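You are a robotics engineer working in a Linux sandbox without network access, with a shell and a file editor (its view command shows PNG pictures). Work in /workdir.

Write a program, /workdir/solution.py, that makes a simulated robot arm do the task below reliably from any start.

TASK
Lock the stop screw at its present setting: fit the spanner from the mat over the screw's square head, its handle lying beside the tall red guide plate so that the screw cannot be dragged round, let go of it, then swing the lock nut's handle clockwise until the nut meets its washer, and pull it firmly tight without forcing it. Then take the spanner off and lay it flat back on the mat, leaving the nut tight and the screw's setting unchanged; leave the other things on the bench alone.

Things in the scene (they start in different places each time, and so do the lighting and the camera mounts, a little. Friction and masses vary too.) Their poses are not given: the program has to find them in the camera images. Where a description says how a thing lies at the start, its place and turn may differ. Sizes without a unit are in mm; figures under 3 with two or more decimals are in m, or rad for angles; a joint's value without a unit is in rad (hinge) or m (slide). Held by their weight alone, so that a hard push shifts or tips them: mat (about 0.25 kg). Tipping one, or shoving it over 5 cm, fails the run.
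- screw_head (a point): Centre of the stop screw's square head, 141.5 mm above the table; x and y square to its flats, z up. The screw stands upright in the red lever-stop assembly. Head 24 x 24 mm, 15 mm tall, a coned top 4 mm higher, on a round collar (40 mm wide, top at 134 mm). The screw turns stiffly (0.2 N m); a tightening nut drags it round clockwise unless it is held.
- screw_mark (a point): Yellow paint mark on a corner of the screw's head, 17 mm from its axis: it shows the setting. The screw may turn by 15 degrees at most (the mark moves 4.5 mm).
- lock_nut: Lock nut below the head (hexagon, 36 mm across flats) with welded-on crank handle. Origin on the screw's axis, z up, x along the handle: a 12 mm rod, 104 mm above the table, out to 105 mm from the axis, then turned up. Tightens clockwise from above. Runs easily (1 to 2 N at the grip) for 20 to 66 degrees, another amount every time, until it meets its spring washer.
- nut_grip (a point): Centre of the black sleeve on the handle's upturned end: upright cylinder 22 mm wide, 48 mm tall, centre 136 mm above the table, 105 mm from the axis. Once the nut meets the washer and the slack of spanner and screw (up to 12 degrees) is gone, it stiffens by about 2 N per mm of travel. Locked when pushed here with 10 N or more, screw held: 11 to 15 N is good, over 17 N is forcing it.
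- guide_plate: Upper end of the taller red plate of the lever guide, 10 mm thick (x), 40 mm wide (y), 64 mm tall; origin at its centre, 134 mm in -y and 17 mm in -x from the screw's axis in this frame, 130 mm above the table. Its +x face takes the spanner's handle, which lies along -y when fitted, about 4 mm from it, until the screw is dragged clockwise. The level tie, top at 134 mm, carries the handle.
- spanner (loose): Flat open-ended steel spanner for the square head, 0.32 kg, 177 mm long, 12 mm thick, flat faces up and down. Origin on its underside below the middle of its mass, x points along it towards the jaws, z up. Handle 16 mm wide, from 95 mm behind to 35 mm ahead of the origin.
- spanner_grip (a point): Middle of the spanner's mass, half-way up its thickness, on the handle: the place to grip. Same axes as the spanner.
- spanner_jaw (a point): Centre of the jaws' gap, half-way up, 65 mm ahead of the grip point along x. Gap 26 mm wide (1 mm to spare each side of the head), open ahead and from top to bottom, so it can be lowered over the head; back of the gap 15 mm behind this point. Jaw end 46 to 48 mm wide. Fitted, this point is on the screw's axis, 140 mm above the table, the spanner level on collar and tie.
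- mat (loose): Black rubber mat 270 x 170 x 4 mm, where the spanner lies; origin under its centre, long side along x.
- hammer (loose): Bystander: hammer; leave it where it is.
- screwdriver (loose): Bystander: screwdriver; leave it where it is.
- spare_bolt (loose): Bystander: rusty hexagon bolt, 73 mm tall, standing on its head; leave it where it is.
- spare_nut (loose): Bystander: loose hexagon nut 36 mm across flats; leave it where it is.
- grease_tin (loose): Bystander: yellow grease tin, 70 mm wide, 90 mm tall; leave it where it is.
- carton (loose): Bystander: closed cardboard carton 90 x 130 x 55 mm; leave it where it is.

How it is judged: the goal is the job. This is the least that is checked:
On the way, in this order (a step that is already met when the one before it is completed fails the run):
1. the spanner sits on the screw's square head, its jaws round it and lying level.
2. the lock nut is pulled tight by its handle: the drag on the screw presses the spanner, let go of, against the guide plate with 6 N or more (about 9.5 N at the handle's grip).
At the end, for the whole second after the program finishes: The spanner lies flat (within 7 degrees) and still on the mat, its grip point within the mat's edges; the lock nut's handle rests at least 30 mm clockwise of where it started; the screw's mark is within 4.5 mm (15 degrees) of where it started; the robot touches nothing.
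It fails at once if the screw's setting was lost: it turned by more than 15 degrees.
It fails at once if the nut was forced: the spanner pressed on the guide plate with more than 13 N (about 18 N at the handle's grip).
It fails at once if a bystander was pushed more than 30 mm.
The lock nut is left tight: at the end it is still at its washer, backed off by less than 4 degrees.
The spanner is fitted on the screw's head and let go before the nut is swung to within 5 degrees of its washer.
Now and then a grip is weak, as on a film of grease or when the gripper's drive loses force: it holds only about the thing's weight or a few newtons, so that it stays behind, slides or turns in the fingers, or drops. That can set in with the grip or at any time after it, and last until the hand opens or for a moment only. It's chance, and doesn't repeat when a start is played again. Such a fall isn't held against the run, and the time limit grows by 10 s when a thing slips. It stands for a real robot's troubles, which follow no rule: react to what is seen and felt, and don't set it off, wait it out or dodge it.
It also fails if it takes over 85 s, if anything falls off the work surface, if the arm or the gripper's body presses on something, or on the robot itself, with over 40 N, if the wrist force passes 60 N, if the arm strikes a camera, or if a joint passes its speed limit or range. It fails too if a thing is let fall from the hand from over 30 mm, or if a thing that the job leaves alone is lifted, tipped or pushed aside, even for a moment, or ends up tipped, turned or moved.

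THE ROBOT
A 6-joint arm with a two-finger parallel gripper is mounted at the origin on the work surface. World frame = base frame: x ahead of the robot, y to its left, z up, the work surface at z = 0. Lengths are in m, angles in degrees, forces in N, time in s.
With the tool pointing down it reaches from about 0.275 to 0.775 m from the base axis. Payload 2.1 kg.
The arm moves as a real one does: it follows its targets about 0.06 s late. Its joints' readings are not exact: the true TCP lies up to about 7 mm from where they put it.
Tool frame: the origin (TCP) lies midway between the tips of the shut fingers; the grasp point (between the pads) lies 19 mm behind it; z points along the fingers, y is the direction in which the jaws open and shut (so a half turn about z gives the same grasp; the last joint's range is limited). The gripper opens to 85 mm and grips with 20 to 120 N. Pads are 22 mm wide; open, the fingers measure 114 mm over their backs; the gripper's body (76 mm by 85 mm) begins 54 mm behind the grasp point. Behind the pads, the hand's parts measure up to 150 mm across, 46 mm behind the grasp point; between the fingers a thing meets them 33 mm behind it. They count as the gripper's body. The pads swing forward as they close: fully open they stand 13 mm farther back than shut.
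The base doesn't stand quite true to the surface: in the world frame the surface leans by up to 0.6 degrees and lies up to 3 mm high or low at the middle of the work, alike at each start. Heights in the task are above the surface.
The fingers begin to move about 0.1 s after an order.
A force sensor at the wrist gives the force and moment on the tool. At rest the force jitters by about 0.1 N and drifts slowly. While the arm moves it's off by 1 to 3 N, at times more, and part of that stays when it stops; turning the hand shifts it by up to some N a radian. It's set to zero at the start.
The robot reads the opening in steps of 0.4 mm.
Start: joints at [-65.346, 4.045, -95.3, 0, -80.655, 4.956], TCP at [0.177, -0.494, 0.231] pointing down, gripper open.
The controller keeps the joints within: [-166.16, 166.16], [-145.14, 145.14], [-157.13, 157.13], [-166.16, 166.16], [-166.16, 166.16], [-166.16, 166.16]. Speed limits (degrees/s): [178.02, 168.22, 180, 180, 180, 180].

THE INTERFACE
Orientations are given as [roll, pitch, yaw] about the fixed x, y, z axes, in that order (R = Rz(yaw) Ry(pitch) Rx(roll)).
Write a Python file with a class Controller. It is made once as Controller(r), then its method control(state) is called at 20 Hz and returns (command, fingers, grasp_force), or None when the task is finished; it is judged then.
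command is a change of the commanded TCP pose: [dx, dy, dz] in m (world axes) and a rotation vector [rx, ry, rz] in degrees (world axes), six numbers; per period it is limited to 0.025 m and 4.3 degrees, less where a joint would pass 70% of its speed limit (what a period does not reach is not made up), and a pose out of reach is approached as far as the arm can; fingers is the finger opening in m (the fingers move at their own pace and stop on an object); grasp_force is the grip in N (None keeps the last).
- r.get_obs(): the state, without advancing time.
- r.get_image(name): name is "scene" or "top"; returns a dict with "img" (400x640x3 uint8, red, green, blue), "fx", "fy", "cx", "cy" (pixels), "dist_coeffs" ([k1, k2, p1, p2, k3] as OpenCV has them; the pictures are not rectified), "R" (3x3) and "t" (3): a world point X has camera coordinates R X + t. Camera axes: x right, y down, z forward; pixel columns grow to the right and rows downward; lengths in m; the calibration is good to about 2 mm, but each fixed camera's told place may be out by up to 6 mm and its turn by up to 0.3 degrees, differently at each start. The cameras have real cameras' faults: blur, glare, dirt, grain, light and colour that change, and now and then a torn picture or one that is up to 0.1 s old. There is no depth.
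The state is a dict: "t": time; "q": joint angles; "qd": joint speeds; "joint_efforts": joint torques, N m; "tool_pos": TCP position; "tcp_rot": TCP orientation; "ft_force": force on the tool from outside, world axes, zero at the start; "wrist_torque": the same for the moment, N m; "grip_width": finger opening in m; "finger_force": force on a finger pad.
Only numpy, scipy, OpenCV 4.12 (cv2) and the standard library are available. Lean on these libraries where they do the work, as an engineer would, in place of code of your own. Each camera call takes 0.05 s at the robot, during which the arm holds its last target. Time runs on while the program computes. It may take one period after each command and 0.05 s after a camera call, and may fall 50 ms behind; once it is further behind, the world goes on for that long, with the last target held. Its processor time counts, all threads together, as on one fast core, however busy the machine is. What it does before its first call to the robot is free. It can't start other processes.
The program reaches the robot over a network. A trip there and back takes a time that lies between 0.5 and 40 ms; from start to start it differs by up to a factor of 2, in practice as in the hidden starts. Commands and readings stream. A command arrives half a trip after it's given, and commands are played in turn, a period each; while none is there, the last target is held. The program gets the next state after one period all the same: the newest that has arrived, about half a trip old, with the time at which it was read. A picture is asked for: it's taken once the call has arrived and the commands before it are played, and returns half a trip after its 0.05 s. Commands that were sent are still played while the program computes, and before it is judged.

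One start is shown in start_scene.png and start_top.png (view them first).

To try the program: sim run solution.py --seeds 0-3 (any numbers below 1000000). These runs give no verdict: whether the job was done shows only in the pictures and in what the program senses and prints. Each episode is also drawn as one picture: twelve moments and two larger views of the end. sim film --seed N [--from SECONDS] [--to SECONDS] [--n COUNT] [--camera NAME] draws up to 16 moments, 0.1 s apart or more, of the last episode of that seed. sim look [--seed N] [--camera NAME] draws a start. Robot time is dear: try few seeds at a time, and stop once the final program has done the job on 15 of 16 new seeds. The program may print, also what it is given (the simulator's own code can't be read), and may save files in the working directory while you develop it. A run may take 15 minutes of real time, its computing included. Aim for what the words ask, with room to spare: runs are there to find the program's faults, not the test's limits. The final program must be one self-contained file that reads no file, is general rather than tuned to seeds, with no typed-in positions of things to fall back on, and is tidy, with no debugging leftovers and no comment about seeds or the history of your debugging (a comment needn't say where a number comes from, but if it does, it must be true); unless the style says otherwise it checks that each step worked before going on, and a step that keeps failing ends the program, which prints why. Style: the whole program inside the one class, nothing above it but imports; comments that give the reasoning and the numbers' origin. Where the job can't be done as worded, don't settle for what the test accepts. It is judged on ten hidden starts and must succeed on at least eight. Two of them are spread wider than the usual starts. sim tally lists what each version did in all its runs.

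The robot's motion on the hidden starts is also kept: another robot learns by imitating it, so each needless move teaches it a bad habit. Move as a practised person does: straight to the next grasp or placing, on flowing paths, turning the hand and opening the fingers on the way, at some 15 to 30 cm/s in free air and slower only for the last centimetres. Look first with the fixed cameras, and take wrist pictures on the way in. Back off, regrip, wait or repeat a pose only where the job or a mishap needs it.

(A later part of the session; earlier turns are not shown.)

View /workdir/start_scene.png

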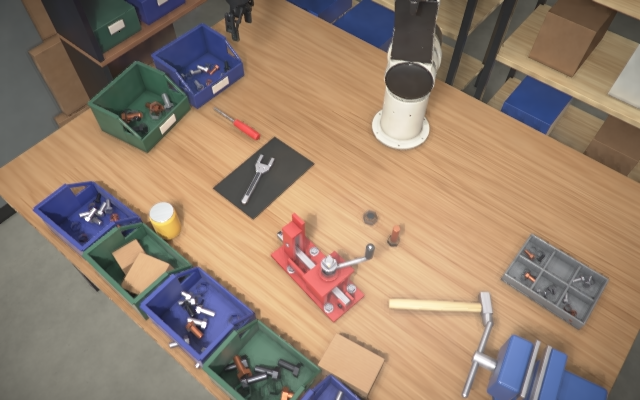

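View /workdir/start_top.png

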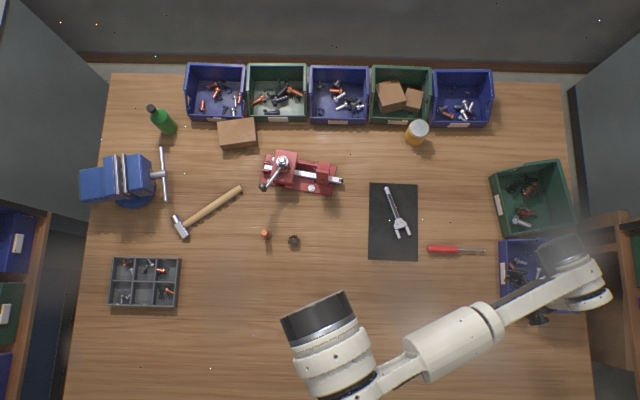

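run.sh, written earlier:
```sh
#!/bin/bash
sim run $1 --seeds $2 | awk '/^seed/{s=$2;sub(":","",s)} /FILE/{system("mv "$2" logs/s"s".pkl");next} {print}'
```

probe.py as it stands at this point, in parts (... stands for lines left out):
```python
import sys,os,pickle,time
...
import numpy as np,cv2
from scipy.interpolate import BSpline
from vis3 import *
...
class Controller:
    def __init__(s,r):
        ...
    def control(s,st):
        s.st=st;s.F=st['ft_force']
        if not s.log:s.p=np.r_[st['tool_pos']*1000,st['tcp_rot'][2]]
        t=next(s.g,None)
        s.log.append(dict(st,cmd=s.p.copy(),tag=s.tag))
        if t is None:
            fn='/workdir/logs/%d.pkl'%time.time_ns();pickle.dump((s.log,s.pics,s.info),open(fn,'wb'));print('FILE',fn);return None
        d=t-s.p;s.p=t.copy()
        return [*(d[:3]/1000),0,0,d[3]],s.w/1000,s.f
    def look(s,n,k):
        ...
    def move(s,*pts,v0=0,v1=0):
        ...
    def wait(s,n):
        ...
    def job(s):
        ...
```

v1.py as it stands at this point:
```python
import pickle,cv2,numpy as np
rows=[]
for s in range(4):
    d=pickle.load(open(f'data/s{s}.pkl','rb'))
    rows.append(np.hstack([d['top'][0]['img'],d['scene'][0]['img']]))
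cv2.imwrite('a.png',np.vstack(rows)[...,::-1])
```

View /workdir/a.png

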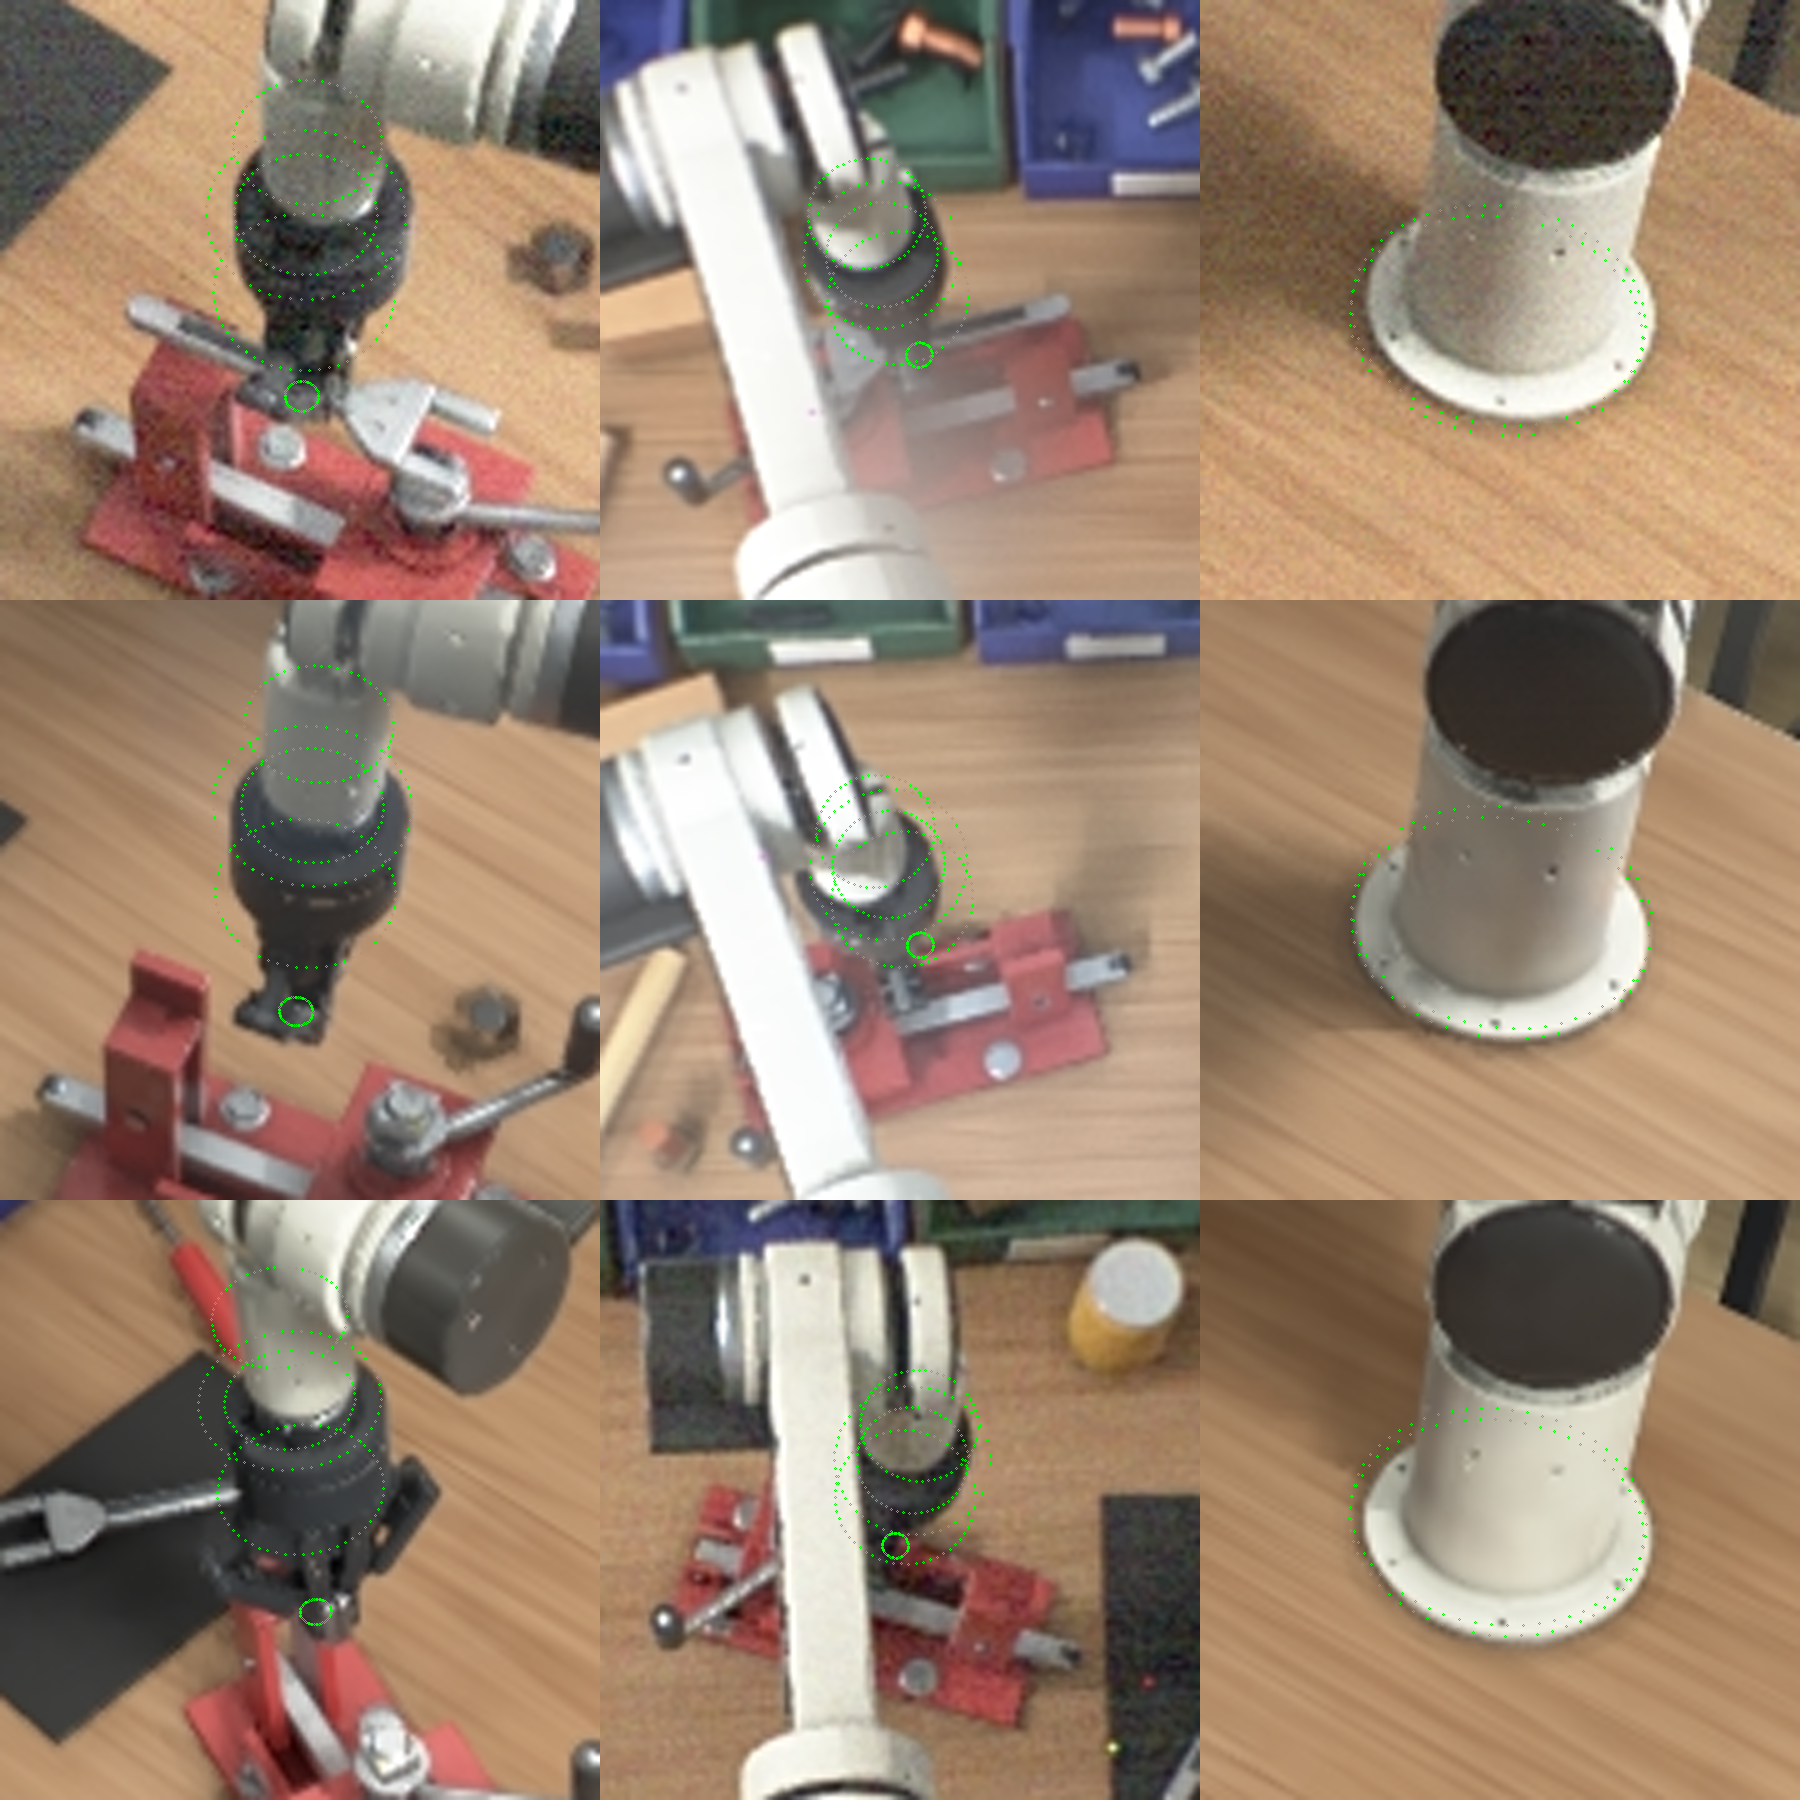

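```bash
cd /workdir; cat > solution.py <<'E'
import cv2
import numpy as np
from scipy.interpolate import BSpline
from scipy.spatial.transform import Rotation


class Controller:
    """Locks the stop screw: spanner on, nut tight, spanner back on the mat."""

    class Failed(Exception):
        """The job cannot go on."""

    class Mishap(Exception):
        """A step went wrong and may be tried again."""

    DT = 0.05
    SPEED, ACCEL = 280.0, 750.0
    MM_PER_DEGREE = 3.4
    MAT_TOP, SEAT, HOVER, CARRY = 4.0, 134.0, 174.0, 186.0
    JAW, CRANK = 65.0, 105.0
    GRIP = 100.0

    def __init__(self, r):
        self.r = r
        self.steps = self.job()
        self.target = None
        self.opening, self.grip = 85.0, self.GRIP
        self.holding = False

    def control(self, state):
        self.sense(state)
        if self.target is None:
            self.target = self.tcp.copy()
        try:
            target = next(self.steps)
        except StopIteration:
            return None
        except self.Failed as why:
            print(f"Stopped: {why}")
            return None
        change, self.target = target - self.target, np.array(target, float)
        return [*change[:3] / 1000, 0, 0, change[3]], self.opening / 1000, self.grip

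    def sense(self, state):
        self.time = state["t"]
        self.joints = np.array(state["q"])
        self.tcp = np.r_[np.array(state["tool_pos"]) * 1000, self.joints[0] - self.joints[5]]
        self.tcp[3] += self.wrap(state["tcp_rot"][2] - self.tcp[3])
        self.force = np.array(state["ft_force"])
        self.moment = np.array(state["wrist_torque"])
        self.width = state["grip_width"] * 1000
        self.pad_force = state["finger_force"]

    def note(self, *a):
        pass

    # ------------------------------------------------------------------ the job

    def job(self):
        self.survey()
        yield from self.pick(self.lying)
        yield from self.fit_spanner()
        yield from self.tighten()
        yield from self.take_off()
        yield from self.lay_down()

    def pick(self, spanner):
        yaw = self.hand_yaw(spanner[3], then=self.rig[3] + 90)
        self.flip = yaw - spanner[3]
        self.opening = 55.0
        above = np.r_[spanner[:3] + self.offset + [0, 0, 48], yaw]
        yield from self.move(np.r_[above[:2], 150, yaw], above, end=50)
        self.sight_hand()
        low = np.r_[spanner[:3] + self.offset + [0, 0, 7], yaw]
        yield from self.move((low + self.target) / 2 * [0, 0, 1, 1] + low * [1, 1, 0, 0], low, start=50, end=18)
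        touched = yield from self.touch(18, 24)
        floor = touched + self.swing(self.opening)
        self.offset[2] = floor - spanner[2]
        self.note("floor", floor)
        self.opening, self.grip = 0.0, self.GRIP
        yield from self.move(np.r_[low[:2], floor + 1.5, yaw], start=30)
        for _ in range(14):
            yield self.target
            if self.pad_force > self.GRIP / 2:
                break
        self.above = self.tcp[2] - floor
        self.note("grip", self.width, self.above)

    def fit_spanner(self):
        yaw = self.rig[3] + 90 + 0.5 + self.flip
        yaw += 360 * round((self.joints[0] - yaw) / 360)
        hover = np.r_[self.place([0, -self.JAW, self.HOVER + self.above], self.rig) + self.offset, yaw]
        yield from self.carry(hover)
        yield from self.wait(3)
        view = self.look("scene", 3)
        self.sense(self.r.get_obs())
        jaw = self.sight_held(view)
        across = self.turn(self.rig[3])[:, 0]
        goal = self.tcp.copy()
        goal[:2] += self.rig[:2] - jaw[:2]
        goal[3] = yaw
        self.note("corr", goal - self.tcp, self.offset)
        base = self.offset[2] + self.above
        goal[2] = base + 158
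        yield from self.move(goal + [0, 0, 8, 0], goal, end=14)
        z = yield from self.touch(14, 32, 2.5)
        self.note("seat", z - base)
        yield from self.probe()
        self.seat = np.r_[self.tcp[:2], z, yaw]
        self.opening = 42.0
        yield from self.wait(4)

    def probe(self):
        yield from ()

    def tighten(self):
        axis = np.r_[self.rig[:2] + self.offset[:2], 128 + self.offset[2]]
        yaw = self.target[3] + self.wrap(self.crank - self.target[3], 180)

        def at(swung, radius=self.CRANK):
            return np.r_[self.place([radius, 0, 0], [*axis, self.crank - swung]), yaw - swung]

        top = self.CARRY + self.offset[2] + 8
        yield from self.move(np.r_[self.target[:2], top, self.target[3]], np.r_[self.target[:2], top, self.target[3]], np.r_[at(0)[:2], top, yaw], np.r_[at(0)[:2], top, yaw], at(0))
        swung = 0
        for i in range(300):
            f = 2 * self.pad_force
            if f > 12.5 or swung > 100:
                break
            swung += min(0.3 * (i + 1), 1.2) if f < 2.8 else 0.5 if f < 5 else 0.2
            yield at(swung)
        yield from self.wait(6)
        self.note("swung", swung, 2 * self.pad_force)
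        for i in range(12):
            swung -= 0.7
            yield at(swung)

    def take_off(self):
        top = self.CARRY + self.offset[2] + 8
        axis = np.r_[self.rig[:2] + self.offset[:2], 0]
        goal = self.seat.copy()
        goal[:3] = axis + self.turn(-1.6) @ (goal[:3] - axis)
        goal[3] -= 1.6
        self.grip = 20
        yield from self.move(np.r_[self.target[:2], top, self.target[3]], np.r_[self.target[:2], top, self.target[3]], np.r_[goal[:2], top, goal[3]], np.r_[goal[:2], top, goal[3]], goal)
        self.look("scene", 1)
        self.opening = 24
        yield from self.wait(3)
        for i in range(12):
            self.opening -= 1
            yield self.target
        self.opening = 0
        yield from self.wait(5)
        self.grip = 50
        yield from self.wait(5)
        for i in range(34):
            yield self.target + [0, 0, 1, 0]

    def lay_down(self):
        yaw = self.target[3] + self.wrap(self.mat[3] - self.target[3], 180)
        low = np.r_[self.mat[:3] + self.offset + [0, 0, self.above + 5], yaw]
        yield from self.carry(low, end=18)
        yield from self.touch(18, 14, 2.5)
        self.opening = 42
        yield from self.wait(4)
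        yield from self.move(self.target + [0, 0, 60, 0])

    # ------------------------------------------------------------------ motion

    def hand_yaw(self, heading, then):
        best = None
        for yaw in heading + 180 * np.arange(-2, 3):
            for later in yaw + self.wrap(then - heading) + 360 * np.arange(-1, 2):
                joint = np.array([-25 - yaw, 15 - later])
                cost = abs(yaw - self.target[3]) + abs(later - yaw) + 1000 * (abs(joint).max() > 160)
                if best is None or cost < best[0]:
                    best = cost, yaw
        return best[1]

    @staticmethod
    def swing(opening):
        return 57 - np.sqrt(57**2 - (opening / 2 - 5) ** 2)

    def carry(self, goal, end=0):
        top = self.CARRY + self.offset[2]
        a, b = np.r_[self.target[:2], top, self.target[3]], np.r_[goal[:2], top, goal[3]]
        low, high = (a, b) if self.target[2] < goal[2] else (b, a)
        guide = self.place([0, -134, 0], self.rig) + self.offset
        free = np.linalg.norm(low[:2] - guide[:2]) - 125
        share = np.clip(2 * free / np.linalg.norm((b - a)[:2]), 0.1, 0.9)
        yield from self.move(a, low + share * (high - low), b, goal, end=end)

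    def move(self, *points, start=0.0, end=0.0):
        corners = np.array([self.target, *points])
        k = min(2, len(points))
        knots = np.r_[[0] * k, np.linspace(0, 1, len(corners) - k + 1), [1] * k]
        path = BSpline(knots, corners, k)(np.linspace(0, 1, 200))
        steps = np.linalg.norm(np.diff(path, axis=0) * [1, 1, 1, self.MM_PER_DEGREE], axis=1)
        length = np.r_[0, np.cumsum(steps)]
        done, speed, gain = 0.0, start, self.ACCEL * self.DT
        while done < length[-1]:
            brake = np.sqrt(end**2 + 1.6 * self.ACCEL * (length[-1] - done) + gain**2 / 4) - gain / 2
            speed = min(speed + gain, self.SPEED, max(brake, end, 10))
            done += speed * self.DT
            yield np.array([np.interp(done, length, column) for column in path.T])

    def touch(self, speed, depth, limit=3.0):
        rest = self.force[2]
        for _ in range(int(depth / speed / self.DT)):
            yield self.target - [0, 0, speed * self.DT, 0]
            if self.force[2] - rest > limit:
                return self.tcp[2]
            rest += 0.15 * (self.force[2] - rest)
        raise self.Failed("no touch")

    def wait(self, periods):
        for _ in range(periods):
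            yield self.target

    # ------------------------------------------------------------------ finding things

    def survey(self):
        views = [self.look(name, 3) for name in ("scene", "top")]
        scene, top = views
        rough = self.rough_rig(views)
        crank = self.rough_crank(views, rough)
        fits = [self.fit([v], lambda x, v: self.rig_solids(np.r_[x[:2], 0, x[2]], x[3], v),
                         np.r_[p[:2], p[3], crank], [1, 1, 0.6, 0.6]) for v, p in zip(views, rough)]
        self.rig = np.r_[fits[0][:2], 0, (fits[0][2] + fits[1][2]) / 2]
        self.crank = (fits[0][3] + fits[1][3]) / 2
        self.shift = np.r_[fits[1][:2] - fits[0][:2], 0]
        self.offset = self.shift / 2
        self.align(top)
        self.first = scene
        self.lying = self.find_lying(views)
        self.mat = self.find_mat(views)
        self.note("rig", self.rig, self.crank, self.shift, "spanner", self.lying, "mat", self.mat)

    def align(self, view):
        view["P"][:, 3] += view["P"][:, :3] @ self.shift
        view["eye"] -= self.shift

    def rough_rig(self, views):
        reds = [self.redness(v["img"]) for v in views]
        plan = sum(self.plan(v, red, 40, 10) for v, red in zip(views, reds))
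        centre = self.plan_point(cv2.minMaxLoc(cv2.GaussianBlur(plan, (0, 0), 6))[3], 0, 10)
        parts = self.rig_parts(0)
        solids = [parts[k][0] for k in ("base", "tall", "lever", "short", "bridge", "plate", "collar")]
        shades = [1, 1, 0, 1, 1, 1, 0]
        best = 0, None
        for yaw in range(-180, 180, 6):
            pose = np.r_[self.place([0, 45, 0], [*centre, yaw]), yaw]
            found = [self.seek(v, red, [self.place(s, pose) for s in solids], shades, 20)
                     for v, red in zip(views, reds)]
            score = np.mean([s for s, _ in found])
            if score > best[0]:
                best = score, [pose + np.r_[shift, 0] for _, shift in found]
        self.note("rig score", best[0])
        if best[0] < 0.5:
            raise self.Failed("the red assembly is not to be seen")
        return best[1]

    def rough_crank(self, views, poses):
        angles = np.arange(-180, 180, 2.0)
        points = [[r, 0, 104] for r in range(45, 101, 8)] + [[self.CRANK, 0, z] for z in range(116, 165, 6)]
        score = 0
        for view, pose in zip(views, poses):
            img = cv2.GaussianBlur(view["img"], (0, 0), 1)
            warmth = np.clip(img[..., 0] - img[..., 2], 0, None)
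            grey = cv2.morphologyEx(warmth, cv2.MORPH_BLACKHAT, np.ones((13, 13))) / np.percentile(warmth, 70)
            pixels = self.project(view, np.array([self.place(points, [*pose[:3], a]) for a in angles]))
            score += cv2.remap(grey, pixels.astype(np.float32), None, cv2.INTER_LINEAR).clip(0, 1).mean(1)
        return angles[score.argmax()]

    def find_lying(self, views):
        z, step, half = self.MAT_TOP + 12, 3, 36
        plans = []
        for view in views:
            plan = self.band(self.plan(view, self.steeliness(view["img"]), z, step))
            plans.append(plan / np.sqrt(cv2.GaussianBlur(plan * plan, (0, 0), 4) + 4))
        best = 0, None
        for yaw in range(-180, 180, 5):
            stencil = np.zeros((2 * half + 1,) * 2, np.uint8)
            for solid in self.spanner_solids([0, 0, 0, yaw]):
                cv2.fillConvexPoly(stencil, np.int32((solid[1, :, :2] / step + half) * 16), 255, cv2.LINE_AA, 4)
            stencil = self.band(stencil.astype(np.float32))
            scores = [cv2.filter2D(plan, -1, stencil / abs(stencil).sum()) for plan in plans]
            _, score, _, cell = cv2.minMaxLoc(scores[0] + cv2.dilate(scores[1], np.ones((5, 5))))
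            if score > best[0]:
                best = score, np.r_[self.plan_point(cell, self.MAT_TOP, step), yaw]
        self.note("lying score", best[0] / 2)
        fits = [self.fit([v], lambda x, v: self.spanner_solids([*x[:2], self.MAT_TOP, x[2]]),
                         best[1][[0, 1, 3]], [1, 1, 0.6]) for v in views]
        return np.r_[fits[0][:2], self.MAT_TOP, fits[1][2]]

    def find_mat(self, views):
        step, half = 6, 30
        plan = sum(self.plan(v, np.log(v["img"][..., 0] + 20), self.MAT_TOP, step) for v in views)
        plan = cv2.morphologyEx(plan, cv2.MORPH_OPEN, np.ones((9, 9)))
        cell = (self.lying[:2] - self.AREA[:2]) / step
        patch = cv2.getRectSubPix(plan, (2 * half + 41,) * 2, tuple(cell.tolist()))
        best = 0, None
        for yaw in range(-90, 90, 3):
            stencil = np.zeros((2 * half + 1,) * 2, np.float32)
            for grow, shade in ((18, 1), (0, -0.45)):
                outline = cv2.boxPoints(((half, half), ((270 + 2 * grow) / step, (170 + 2 * grow) / step), yaw))
                cv2.fillConvexPoly(stencil, np.int32(outline * 16), shade, shift=4)
            _, score, _, at = cv2.minMaxLoc(cv2.matchTemplate(patch, stencil, cv2.TM_CCOEFF_NORMED))
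            if score > best[0]:
                best = score, np.r_[self.plan_point(cell + at - 20, self.MAT_TOP, step), yaw]
        self.note("mat score", best[0])
        return best[1]

    def sight_hand(self):
        view = self.look("scene", 1)
        self.sense(self.r.get_obs())
        score, seen = self.locate_hand(view, self.tcp[:3] - self.offset)
        self.offset[:2] = self.tcp[:2] - seen[:2]
        self.note("hand", score, self.offset)

    def locate_hand(self, view, guess):
        solids = [s + guess for s in self.hand_solids()]
        score, shift = self.seek(view, np.sqrt(view["img"].sum(2)), solids, [-1, -1, 0.2], 11)
        x = self.fit([view], lambda x, v: [s + [*x, 0] for s in solids], shift[:2], [1, 1], self.first, 3)
        return score, guess + [*x, 0]

    def sight_held(self, view):
        pose = np.r_[self.tcp[:3] - self.offset - [0, 0, self.above], self.tcp[3] - self.flip]
        feature = self.steeliness(view["img"]) - 0.5 * self.steeliness(self.first["img"])
        score, shift = self.seek(view, feature, self.spanner_solids(pose)[1:], [1, 1, 1], 11)
        x = self.fit([view], lambda x, v: self.spanner_solids(pose + [*x, 0, 0])[1:], shift[:2], [1, 1], self.first)
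        jaw = self.place([self.JAW, 0, 0], pose + [*x, 0, 0])
        self.note("held", score, shift, x, self.turn(-pose[3])[:2, :2] @ x)
        return jaw

    # ------------------------------------------------------------------ models

    @staticmethod
    def prism(outline, z0, z1):
        return np.array([[[x, y, z] for x, y in outline] for z in (z0, z1)], float)

    def box(self, x0, x1, y0, y1, z0, z1):
        return self.prism([(x0, y0), (x1, y0), (x1, y1), (x0, y1)], z0, z1)

    def drum(self, x, y, radius, z0, z1, sides=10):
        a = np.arange(sides) * 2 * np.pi / sides
        return self.prism(np.c_[np.cos(a), np.sin(a)] * radius * (1 + 2 / sides**2) + [x, y], z0, z1)

    def rig_parts(self, crank):
        box, drum, turn = self.box, self.drum, self.turn(crank).T
        return {
            "base": [box(-56, 56, -172.2, 83.3, 0, 10.8)],
            "bolts": [drum(x, y, 12.4, 11, 16.7) for x in (-40.7, 40.7) for y in (-99, 47.4)],
            "far leg": [box(-50, -34.5, -34, 34, 11, 81)],
            "tall": [box(-22, -12, -154, -114, 11, 126)],
            "lever": [box(-8.2, 8.2, -191, 73.7, 19, 33)],
            "short": [box(12, 20, -154, -114, 11, 126)],
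            "rib": [box(14, 29.4, -112, -34, 11, 39.5)],
            "near leg": [box(34.5, 50, -34, 34, 11, 81)],
            "bridge": [box(-53, 53, -37, 37, 81, 88.4)],
            "tie": [box(-22, 20, -154, -114, 126, 134)],
            "plate": [box(-22, -12, -154, -114, 134, 162)],
            "nut": [drum(0, 0, 18, 96, 114), box(18, 105, -4.6, 4.6, 103, 109) @ turn],
            "collar": [drum(0, 0, 20, 130, 134, 14), box(-12, 12, -12, 12, 134, 149)],
            "sleeve": [drum(self.CRANK, 0, 10.2, 113, 164.5) @ turn],
        }

    def rig_solids(self, pose, crank, view):
        parts = list(self.rig_parts(crank - pose[3]).values())
        if (view["eye"] - pose[:3]) @ self.turn(pose[3])[:, 0] < 0:
            parts[2:8] = parts[7:1:-1]
        turn = self.turn(pose[3]).T
        return [solid @ turn + pose[:3] for part in parts for solid in part]

    def spanner_solids(self, pose):
        head = [(16, -9), (37, -23), (50, -23), (50, 23), (37, 23), (16, 9)]
        solids = [self.box(-100, 16, -8, 8, 11, 12), self.prism(head, 11, 12),
                  self.box(50, 82, -24, -12.5, 11, 12), self.box(50, 82, 12.5, 24, 11, 12)]
        return [self.place(solid, pose) for solid in solids]

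    HAND = (30, 85, 37, 112, 160, 24, 205)

    def hand_solids(self):
        r0, z0, r1, z1, z2, r2, z3 = self.HAND
        return [self.drum(0, 0, r0, z0, z1, 12), self.drum(0, 0, r1, z1, z2, 16), self.drum(0, 0, r2, z2, z3, 12)]

    # ------------------------------------------------------------------ pictures

    AREA = np.array([200.0, -600.0, 840.0, 500.0])

    def look(self, name, count):
        shots = [self.r.get_image(name) for _ in range(count)]
        c = shots[0]
        K = np.array([[c["fx"], 0, c["cx"]], [0, c["fy"], c["cy"]], [0, 0, 1]])
        R, t = np.array(c["R"]), np.array(c["t"]) * 1000
        img = c["img"]
        if count == 3:
            a, b = shots[1]["img"], shots[2]["img"]
            img = np.maximum(np.minimum(a, b), np.minimum(np.maximum(a, b), img))
        if np.any(c["dist_coeffs"]):
            img = cv2.undistort(img, K, np.array(c["dist_coeffs"]))
        return {"img": img.astype(np.float32), "P": K @ np.c_[R, t], "eye": -R.T @ t}

    @staticmethod
    def redness(img):
        r, g, b = cv2.split(cv2.GaussianBlur(img, (0, 0), 1))
        return np.clip((r - 2 * g + b) / (r + g + b + 30), 0, 0.25) * (r > b) * (r > g)

    @staticmethod
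    def steeliness(img):
        return img[..., 2] - 0.5 * img[..., 0]

    @staticmethod
    def band(img):
        img = cv2.GaussianBlur(img, (0, 0), 0.7)
        return img - cv2.GaussianBlur(img, (0, 0), 3)

    @staticmethod
    def project(view, points):
        h = points @ view["P"][:, :3].T + view["P"][:, 3]
        return h[..., :2] / h[..., 2:]

    def plan(self, view, feature, z, step):
        x0, y0, x1, y1 = self.AREA
        H = view["P"] @ [[step, 0, x0], [0, step, y0], [0, 0, z], [0, 0, 1]]
        return cv2.warpPerspective(feature, H, (int((x1 - x0) / step), int((y1 - y0) / step)),
                                   flags=cv2.INTER_LINEAR | cv2.WARP_INVERSE_MAP, borderMode=cv2.BORDER_REPLICATE)

    def plan_point(self, cell, z, step):
        return np.r_[self.AREA[:2] + step * np.array(cell), z]

    def window(self, view, solids, margin):
        pixels = self.project(view, np.vstack([s.reshape(-1, 3) for s in solids]))
        corner = np.int32(pixels.min(0) - margin)
        return corner, np.int32(pixels.max(0) + margin + 1) - corner

    @staticmethod
    def crop(img, corner, size):
        rows = np.clip(corner[1] + np.arange(size[1]), 0, img.shape[0] - 1)
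        columns = np.clip(corner[0] + np.arange(size[0]), 0, img.shape[1] - 1)
        return img[rows][:, columns]

    def seek(self, view, feature, solids, shades, reach):
        corner, size = self.window(view, solids, 4)
        stencil = np.zeros(size[::-1], np.float32)
        for solid, shade in zip(solids, shades):
            pixels = self.project(view, solid.reshape(-1, 3)) - corner
            cv2.fillConvexPoly(stencil, cv2.convexHull(np.int32(pixels * 16)), shade, shift=4)
        patch = self.crop(feature, corner - reach, size + 2 * reach).astype(np.float32)
        _, score, _, at = cv2.minMaxLoc(cv2.matchTemplate(self.soft(patch), self.soft(stencil), cv2.TM_CCOEFF_NORMED))
        middle = np.mean([s.mean((0, 1)) for s in solids], axis=0)
        ray = np.linalg.solve(view["P"][:, :3], np.r_[self.project(view, middle) + at - reach, 1])
        return score, view["eye"] + ray * (middle[2] - view["eye"][2]) / ray[2] - middle

    @staticmethod
    def soft(img):
        return cv2.GaussianBlur(img, (0, 0), 0.8) - cv2.GaussianBlur(img, (0, 0), 6)

    def comparer(self, view, solids, before):
        fine = 4
        corner, size = self.window(view, solids, 7)
        faces, first = [], 0
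        for solid in solids:
            n = solid.shape[1]
            normals = np.cross(np.roll(solid[0], -1, 0) - solid[0], solid[1] - solid[0])
            for i in np.flatnonzero(np.sum(normals * (view["eye"] - solid[0]), 1) > 0):
                faces.append(first + np.array([i, (i + 1) % n, n + (i + 1) % n, n + i]))
            faces.append(first + np.arange(n, 2 * n))
            first += 2 * n

        def paint(solids, colours, channels):
            pixels = self.project(view, np.vstack([s.reshape(-1, 3) for s in solids]))
            pixels = np.int32(np.round(((pixels - corner + 0.5) * fine - 0.5) * 16))
            canvas = np.zeros((size[1] * fine, size[0] * fine, channels), np.uint8)
            for face, colour in zip(faces, colours):
                cv2.fillConvexPoly(canvas, pixels[face], colour, shift=4)
            return canvas

        img = self.crop(view["img"], corner, size)
        labels = paint(solids, range(1, len(faces) + 1), 1)[1::2, 1::2, 0]
        free = cv2.erode(np.float32(labels[::2, ::2] == 0), np.ones((3, 3))) + 1e-3
        old = 0 if before is None else self.crop(before["img"], corner, size)
        ground = old + (cv2.GaussianBlur((img - old) * free[..., None], (0, 0), 2.5)
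                        / cv2.GaussianBlur(free, (0, 0), 2.5)[..., None])
        count = np.maximum(np.bincount(labels.ravel(), minlength=len(faces) + 1), 1)
        means = [np.bincount(labels.ravel(), channel.ravel(), len(count)) / count
                 for channel in cv2.split(cv2.resize(img, None, fx=2, fy=2))]
        colours = [(*colour, 255) for colour in np.transpose(means)[1:].tolist()]
        mix = np.float32([[0.4, 0.7, 0.2], [0.4, -0.7, 0.2], [0.4, 0, -0.4]])

        def difference(solids):
            drawn = cv2.resize(paint(solids, colours, 4), size.tolist(), interpolation=cv2.INTER_AREA)
            drawn = drawn[..., :3] + (1 - np.float32(drawn[..., 3:]) / 255) * ground
            return self.band(cv2.GaussianBlur(drawn, (0, 0), 0.6) - img).reshape(-1, 3) @ mix

        return difference

    def fit(self, views, model, x, steps, before=None, rounds=5):
        for _ in range(rounds):
            slopes, errors = [], []
            for view in views:
                solids = model(x, view)
                difference = self.comparer(view, solids, before)
                error = difference(solids)
                weight = (1 + np.sum(error**2, 1, keepdims=True) / 64) ** -0.25
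                errors.append((weight * error).ravel())
                slopes.append([(weight * (difference(model(x + d, view)) - difference(model(x - d, view)))).ravel() / 2
                               for d in np.diag(steps)])
            change = np.linalg.lstsq(np.hstack(slopes).T, -np.hstack(errors), rcond=None)[0]
            x = x + np.clip(1.2 * change, -3, 3) * steps
            if abs(change).max() < 0.1:
                break
        return x

    # ------------------------------------------------------------------ geometry

    @staticmethod
    def wrap(angle, period=360):
        return (angle + period / 2) % period - period / 2

    @staticmethod
    def turn(yaw, pitch=0.0):
        return Rotation.from_euler("ZY", [yaw, pitch], degrees=True).as_matrix()

    def place(self, points, pose):
        return np.array(points, float) @ self.turn(*pose[3:]).T + pose[:3]
E
cat > dev.py <<'E'
import sys,pickle,time,os,traceback
import numpy as np
np.set_printoptions(suppress=True,precision=2,linewidth=200)
ns={};exec(compile(open('/workdir/solution.py').read(),'solution.py','exec'),ns)
class R:
    def __init__(s,r,c):s.r=r;s.c=c
    def get_obs(s):
        o=s.r.get_obs();s.c.obs.append((len(s.c.pics),o));return o
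    def get_image(s,n):
        im=s.r.get_image(n);s.c.pics.append((s.c.tag(),n,im,s.c.st));return im
class Controller(ns['Controller']):
    def __init__(s,r):
        s.log=[];s.pics=[];s.obs=[];s.info=[];s.tg='';super().__init__(R(r,s))
    def tag(s):
        g=s.steps;n=[]
        while g is not None and hasattr(g,'gi_code'):
            n.append(g.gi_code.co_name[:8]);g=g.gi_yieldfrom
        return '.'.join(n[1:])
    def note(s,*a):
        print('%.2f'%s.time,*[round(float(x),2) if isinstance(x,(float,np.floating)) else x for x in a]);s.info.append((s.time,len(s.pics),a))
    def control(s,st):
        s.st=st;cmd=s.target
        try:out=super().control(st)
        except Exception:print(traceback.format_exc());out=None
        s.log.append(dict(st,cmd=s.target if cmd is None else cmd,tag=s.tag(),open=s.opening))
        if out is None:
            for n in('scene','top'):s.r.get_image(n)
            fn='/workdir/logs/%d.pkl'%time.time_ns();pickle.dump((s.log,s.pics,s.info,s.obs,{k:v for k,v in vars(s).items() if isinstance(v,(float,int,np.ndarray))}),open(fn,'wb'));print('FILE',fn)
        return out
E
cat > off.py <<'E'
import pickle,time,numpy as np,cv2,sys
from solution import Controller
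np.set_printoptions(suppress=True,precision=2,linewidth=200)
class Fake:
    def __init__(s,d):s.d={k:list(v) for k,v in d.items() if k!='st'}
    def get_image(s,n):return s.d[n].pop(0)
def mk(d):
    c=Controller(Fake(d));c.note=lambda *a:print(*[round(float(x),2) if isinstance(x,(float,np.floating)) else x for x in a],end=' | ');return c
if __name__=='__main__':
  for s in range(16):
    c=mk(pickle.load(open(f'data/s{s}.pkl','rb')));t=time.process_time();c.survey();print(s,round(time.process_time()-t,2))
  for s in range(3):
    log,pics,info=pickle.load(open(f'logs/s{s}.pkl','rb'))
    c=mk({'top':pics[0][2],'scene':pics[1][2]+[pics[2][2][0],pics[4][2][0]]});c.survey();print()
    c.offset[2]=0
    for k in(2,4):
        v=c.look('scene',1);c.sense(pics[k][3]);t=time.process_time();sc,p=c.locate_hand(v,c.tcp[:3]-c.offset);print(sc,c.tcp[:3]-p,time.process_time()-t)
        if s==0:c.above=1.5;c.flip=0;c.sight_held(v);print(c.offset)
E
OMP_NUM_THREADS=1 OPENBLAS_NUM_THREADS=1 python3 off.py
```

```text
rig score 0.72 | lying score 0.87 | mat score 0.65 | rig [582.68 209.61   0.    13.2 ] 123.81 [10.65 -1.17  0.  ] spanner [ 561.48 -200.36    4.      4.7 ] mat [ 549.48 -188.36    4.      3.  ] | 0 1.05
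rig score 0.72 | lying score 0.88 | mat score 0.63 | rig [496.5  191.78   0.    13.1 ] 154.07 [-12.54   4.15   0.  ] spanner [ 503.76 -229.66    4.    170.4 ] mat [ 527.76 -223.66    4.      0.  ] | 1 0.96
rig score 0.71 | lying score 0.8 | mat score 0.64 | rig [550.43  -2.     0.   -21.73] 120.73 [  3.46 -10.3    0.  ] spanner [ 452.42 -299.66    4.    -37.2 ] mat [ 458.42 -293.66    4.     -6.  ] | 2 1.01
rig score 0.77 | lying score 0.8 | mat score 0.62 | rig [611.92  96.25   0.     0.09] 137.05 [-3.6  -5.75  0.  ] spanner [ 516.6  -199.34    4.   -164.02] mat [ 516.6  -241.34    4.      3.  ] | 3 1.03
rig score 0.71 | lying score 0.8 | mat score 0.63 | rig [471.49 143.23   0.    -2.17] 133.96 [-1.55 -3.24  0.  ] spanner [ 541.31 -179.03    4.     -1.41] mat [ 541.31 -209.03    4.     -3.  ] | 4 1.02
rig score 0.72 | lying score 0.78 | mat score 0.65 | rig [466.86 201.72   0.   -13.81] 113.57 [-3.81  0.84  0.  ] spanner [ 487.37 -252.24    4.    -17.58] mat [ 505.37 -288.24    4.     -6.  ] | 5 1.05
rig score 0.71 | lying score 0.88 | mat score 0.64 | rig [655.11 147.01   0.   -16.44] 126.27 [-8.96 -3.89  0.  ] spanner [ 542.75 -276.17    4.   -139.6 ] mat [ 566.75 -276.17    4.     -3.  ] | 6 0.99
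rig score 0.7 | lying score 0.81 | mat score 0.63 | rig [583.73 165.15   0.     7.65] 167.87 [ 2.08 -5.75  0.  ] spanner [ 489.65 -236.54    4.    -25.75] mat [ 495.65 -242.54    4.      0.  ] | 7 1.02
rig score 0.74 | lying score 0.96 | mat score 0.61 | rig [594.94 200.85   0.    24.72] 152.02 [-7.25 -2.17  0.  ] spanner [ 525.93 -401.26    4.    140.93] mat [ 501.93 -401.26    4.      0.  ] | 8 1.04
rig score 0.75 | lying score 0.86 | mat score 0.53 | rig [634.73 200.26   0.    17.33] 145.84 [ 6.33 -6.35  0.  ] spanner [ 601.22 -250.21    4.     -6.14] mat [ 601.22 -238.21    4.      0.  ] | 9 1.03
rig score 0.73 | lying score 0.86 | mat score 0.63 | rig [570.75  75.83   0.   -28.49] 104.49 [-7.29 -8.04  0.  ] spanner [ 504.46 -286.55    4.    169.28] mat [ 522.46 -310.55    4.      3.  ] | 10 1.06
rig score 0.66 | lying score 0.77 | mat score 0.62 | rig [637.53  83.06   0.     3.76] 151.81 [-5.91  1.    0.  ] spanner [ 497.57 -247.21    4.      1.77] mat [ 461.57 -265.21    4.     -3.  ] | 11 1.06
rig score 0.73 | lying score 0.86 | mat score 0.61 | rig [530.39 102.13   0.    40.41] 152.96 [-6.73  0.31  0.  ] spanner [ 492.7  -287.73    4.    172.8 ] mat [ 462.7  -269.73    4.      0.  ] | 12 1.05
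rig score 0.71 | lying score 0.87 | mat score 0.65 | rig [540.79 231.36   0.    -8.27] 136.3 [2.92 0.83 0.  ] spanner [ 516.35 -248.51    4.    168.93] mat [ 516.35 -242.51    4.      3.  ] | 13 1.02
rig score 0.7 | lying score 0.79 | mat score 0.62 | rig [538.79  56.88   0.    17.58] 149.91 [-6.82 -3.05  0.  ] spanner [ 508.2  -404.07    4.    168.48] mat [ 478.2  -374.07    4.      3.  ] | 14 1.04
rig score 0.75 | lying score 0.8 | mat score 0.53 | rig [540.06 223.19   0.     6.15] 132.53 [-4.89 -2.51  0.  ] spanner [ 493.6  -412.26    4.   -172.53] mat [ 499.6  -406.26    4.     -3.  ] | 15 1.04
rig score 0.72 | lying score 0.87 | mat score 0.65 | rig [582.71 209.61   0.    13.21] 123.77 [10.62 -1.24  0.  ] spanner [ 561.54 -200.4     4.      4.7 ] mat [ 549.54 -188.4     4.      3.  ] | 
0.6055946350097656 [15.64  3.57  0.  ] 0.016100902000001582
held 0.82 [-0.91  5.2   0.  ] [-1.18  6.73] [ 6.82 -0.38] | [ 5.31 -0.62  0.  ]
0.6136830449104309 [16.2  3.6  0. ] 0.01610840200000041
held 0.85 [-0.88  5.11  0.  ] [-0.93  6.32] [ 6.37 -0.54] | [ 5.31 -0.62  0.  ]
rig score 0.72 | lying score 0.88 | mat score 0.63 | rig [496.49 191.78   0.    13.1 ] 154.07 [-12.51   4.13   0.  ] spanner [ 503.82 -229.63    4.    170.44] mat [ 527.82 -223.63    4.      0.  ] | 
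0.5944156646728516 [ 4.79 -0.71  0.  ] 0.01577317199999939
0.6168177723884583 [9.03 1.64 0.  ] 0.01694405299999957
rig score 0.72 | lying score 0.8 | mat score 0.64 | rig [550.39  -2.02   0.   -21.71] 120.69 [  3.51 -10.27   0.  ] spanner [ 452.43 -299.66    4.    -37.16] mat [ 458.43 -293.66    4.     -6.  ] | 
0.39741945266723633 [10.74  3.6   0.  ] 0.014740381999999386
0.38169535994529724 [12.65  3.88  0.  ] 0.015506452000000337
```

```bash
cd /workdir; cat > hand.py <<'E'
from off import *
T=[];A=[]
for s in range(3):
    log,pics,info=pickle.load(open(f'logs/s{s}.pkl','rb'))
    c=mk({'top':pics[0][2],'scene':pics[1][2]+[pics[2][2][0],pics[4][2][0]]});c.survey();print()
    for k in(2,4):
        v=c.look('scene',1);c.sense(pics[k][3]);A.append((c,v,c.tcp[:3].copy()))
def solids(c,g,p):
    c.HAND=g;return [s+p for s in c.hand_solids()]
g=np.array([28,100,37,130,165,24,205.])
for it in range(4):
  G=[]
  for c,v,p in A:
    c.HAND=g;sc,q=c.locate_hand(v,p)
    def model(x,v):
        h=g.copy();h[[0,1,2,3,5]]=x[2:];return solids(c,h,q+[*x[:2],0])
    x=c.fit([v],model,np.r_[0,0,g[[0,1,2,3,5]]],[1,1,1,2,1,2,1],c.first,4);G.append(x[2:]);print(round(sc,2),p-q,x)
  g[[0,1,2,3,5]]=np.median(G,0)
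print(g)
for c,v,p in A:
    c.HAND=g;sc,q=c.locate_hand(v,p);u=c.project(v,p+[0,0,110]).astype(int)-55
    im=cv2.resize(c.crop(v['img'],u,(110,110)).astype(np.uint8),None,fx=5,fy=5,interpolation=cv2.INTER_CUBIC)
    for s in solids(c,g,q):cv2.polylines(im,np.int32((c.project(v,s)-u+.5)*5),True,(0,255,0))
    T.append(im)
cv2.imwrite('a.png',np.vstack([np.hstack(T[0::2]),np.hstack(T[1::2])])[...,::-1])
E
python3 hand.py | tail -7
```

View /workdir/a.png

```text
0.62 [11.52  0.26  0.  ] [  0.24   0.25  24.27  69.    37.25 118.3   22.41]
0.63 [12.6   0.59  0.  ] [  0.26   0.18  24.68  70.09  37.24 117.63  22.67]
0.62 [ 0.72 -3.34  0.  ] [  1.18   0.71  23.17  61.12  37.06 120.59  21.85]
0.62 [ 1.92 -2.6   0.  ] [  1.55   0.94  22.63  61.24  37.1  119.73  21.79]
0.35 [ 7.98 -0.3   0.  ] [ -0.12  -0.36  28.08  68.27  37.05 105.    23.5 ]
0.36 [ 8.37 -0.45  0.  ] [  0.56   0.88  33.17  66.47  36.74 105.2   22.03]
[ 24.48  67.37  37.08 117.97 165.    22.22 205.  ]
```

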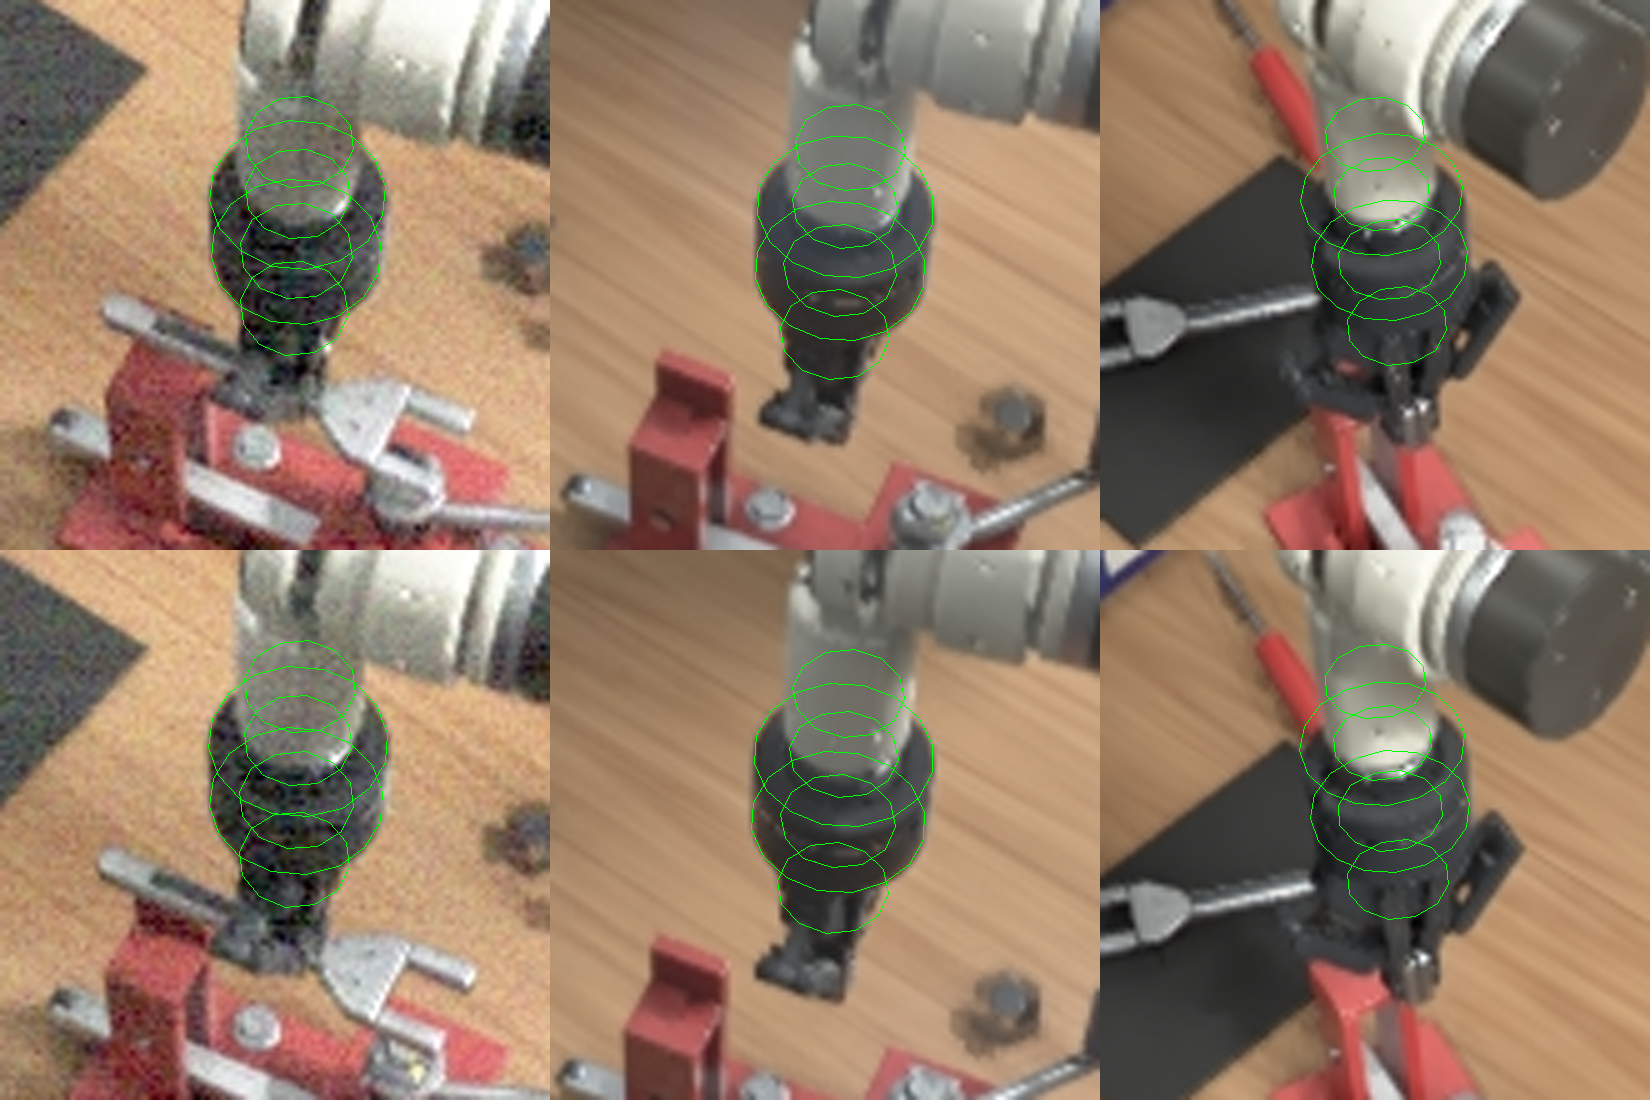

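```bash
cd /workdir; python3 - <<'E'
s=open('solution.py').read()
a=s.index("    HAND = ");b=s.index("    # ------------------------------------------------------------------ pictures")
s=s[:a]+'''    HAND = ((24, 80, 131), (37, 131, 171), (26, 171, 178), (23.5, 178, 218))

    def hand_solids(self):
        return [self.drum(0, 0, *size, 14) for size in self.HAND]

'''+s[b:]
s=s.replace("[-1, -1, 0.2]","[-1, -1, -1, 0.2]")
open('solution.py','w').write(s)
s=open('dev.py').read()
s=s.replace("    def control(s,st):","""    def probe(s):
        if not os.path.exists('/workdir/PROBE'):return
        yield s.target+[0,0,3.5,0]
        yield from s.wait(6)
        p0=s.target.copy();t0=s.tcp.copy();A=s.turn(s.rig[3]);out=[]
        for d in (A[:,0],-A[:,0],A[:,1]):
            F0=s.force.copy()
            for i in range(40):
                yield s.target+np.r_[d*.2,0]
                if (F0-s.force)@d>1.5:break
            out.append((s.tcp-t0)[:3]@d)
            yield p0
            yield from s.wait(6)
        s.note('PROBE +x,-x,+y',np.array(out))
        yield from s.touch(10,8,2.5)
    def control(s,st):""")
open('dev.py','w').write(s)
E
touch PROBE; ./run.sh dev.py 1-3
```

```text
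seed 1: ran (30.96 s, 0.94 s of it while the program computed)
  peaks (forces smoothed over 0.04 s; joint_speed as a share of its limit): {'wrist_N': 31.91, 'joint_speed': 0.41}
  printed:
    0.00 rig score 0.72
    0.00 lying score 0.88
    0.00 mat score 0.63
    0.00 rig [496.49 191.76   0.    13.09] 154.06 [-12.53   4.14   0.  ] spanner [ 503.73 -229.59    4.    170.44] mat [ 527.73 -223.59    4.      0.  ]
    3.50 hand 0.47 [-9.34 -8.07  0.  ]
    4.65 floor 4.44
    5.05 grip 12.8 2.01
    7.71 held 0.8 [-3.69  0.3  -0.  ] [-3.8   1.36] [2.22 3.37]
    7.71 corr [ 4.28 -0.79  0.    0.03] [-9.34 -8.07  0.44]
    8.86 seat 147.25
    13.61 PROBE +x,-x,+y [2.47 4.64 5.08]
    20.86 swung 55.3 12.03
seed 2: ran (35.03 s, 0.86 s of it while the program computed)
  peaks (forces smoothed over 0.04 s; joint_speed as a share of its limit): {'wrist_N': 31.63, 'joint_speed': 0.37}
  printed:
    0.00 rig score 0.71
    0.00 lying score 0.8
    0.00 mat score 0.64
    0.00 rig [550.38  -2.04   0.   -21.7 ] 120.66 [  3.44 -10.29   0.  ] spanner [ 452.49 -299.72    4.    -37.27] mat [ 458.49 -293.72    4.     -6.  ]
    3.07 hand 0.43 [ -4.34 -11.76   0.  ]
    4.22 floor 4.39
    4.62 grip 12.8 2.07
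    7.38 held 0.79 [1.55 7.86 0.  ] [1.25 7.41] [7.36 1.52]
    7.38 corr [-0.86 -7.42  0.    0.  ] [ -4.34 -11.76   0.39]
    8.47 seat 147.88
    13.53 PROBE +x,-x,+y [2.46 4.7  6.28]
    25.07 swung 100.0 2.83
seed 3: ran (12.22 s, 0.95 s of it while the program computed)
  peaks (forces smoothed over 0.04 s; joint_speed as a share of its limit): {'wrist_N': 21.08, 'joint_speed': 0.45}
  printed:
    0.00 rig score 0.77
    0.00 lying score 0.81
    0.00 mat score 0.62
    0.00 rig [611.9   96.22   0.     0.11] 137.01 [-3.59 -5.74  0.  ] spanner [ 516.59 -199.34    4.   -164.01] mat [ 516.59 -241.34    4.      3.  ]
    3.76 hand 0.25 [0.29 1.61 0.  ]
    4.91 floor 4.48
    5.31 grip 12.8 2.11
    8.07 held 0.24 [39.06 -1.52  0.  ] [38.14 -4.13] [ -4.54 -38.09]
    8.07 corr [-37.79   4.23   0.    -0.01] [0.29 1.61 0.48]
    Stopped: no touch
seed 1 drawn, picture: /workdir/pics/film_22_1.png
seed 2 drawn, picture: /workdir/pics/film_22_2.png
seed 3 drawn, picture: /workdir/pics/film_22_3.png
3 run
```

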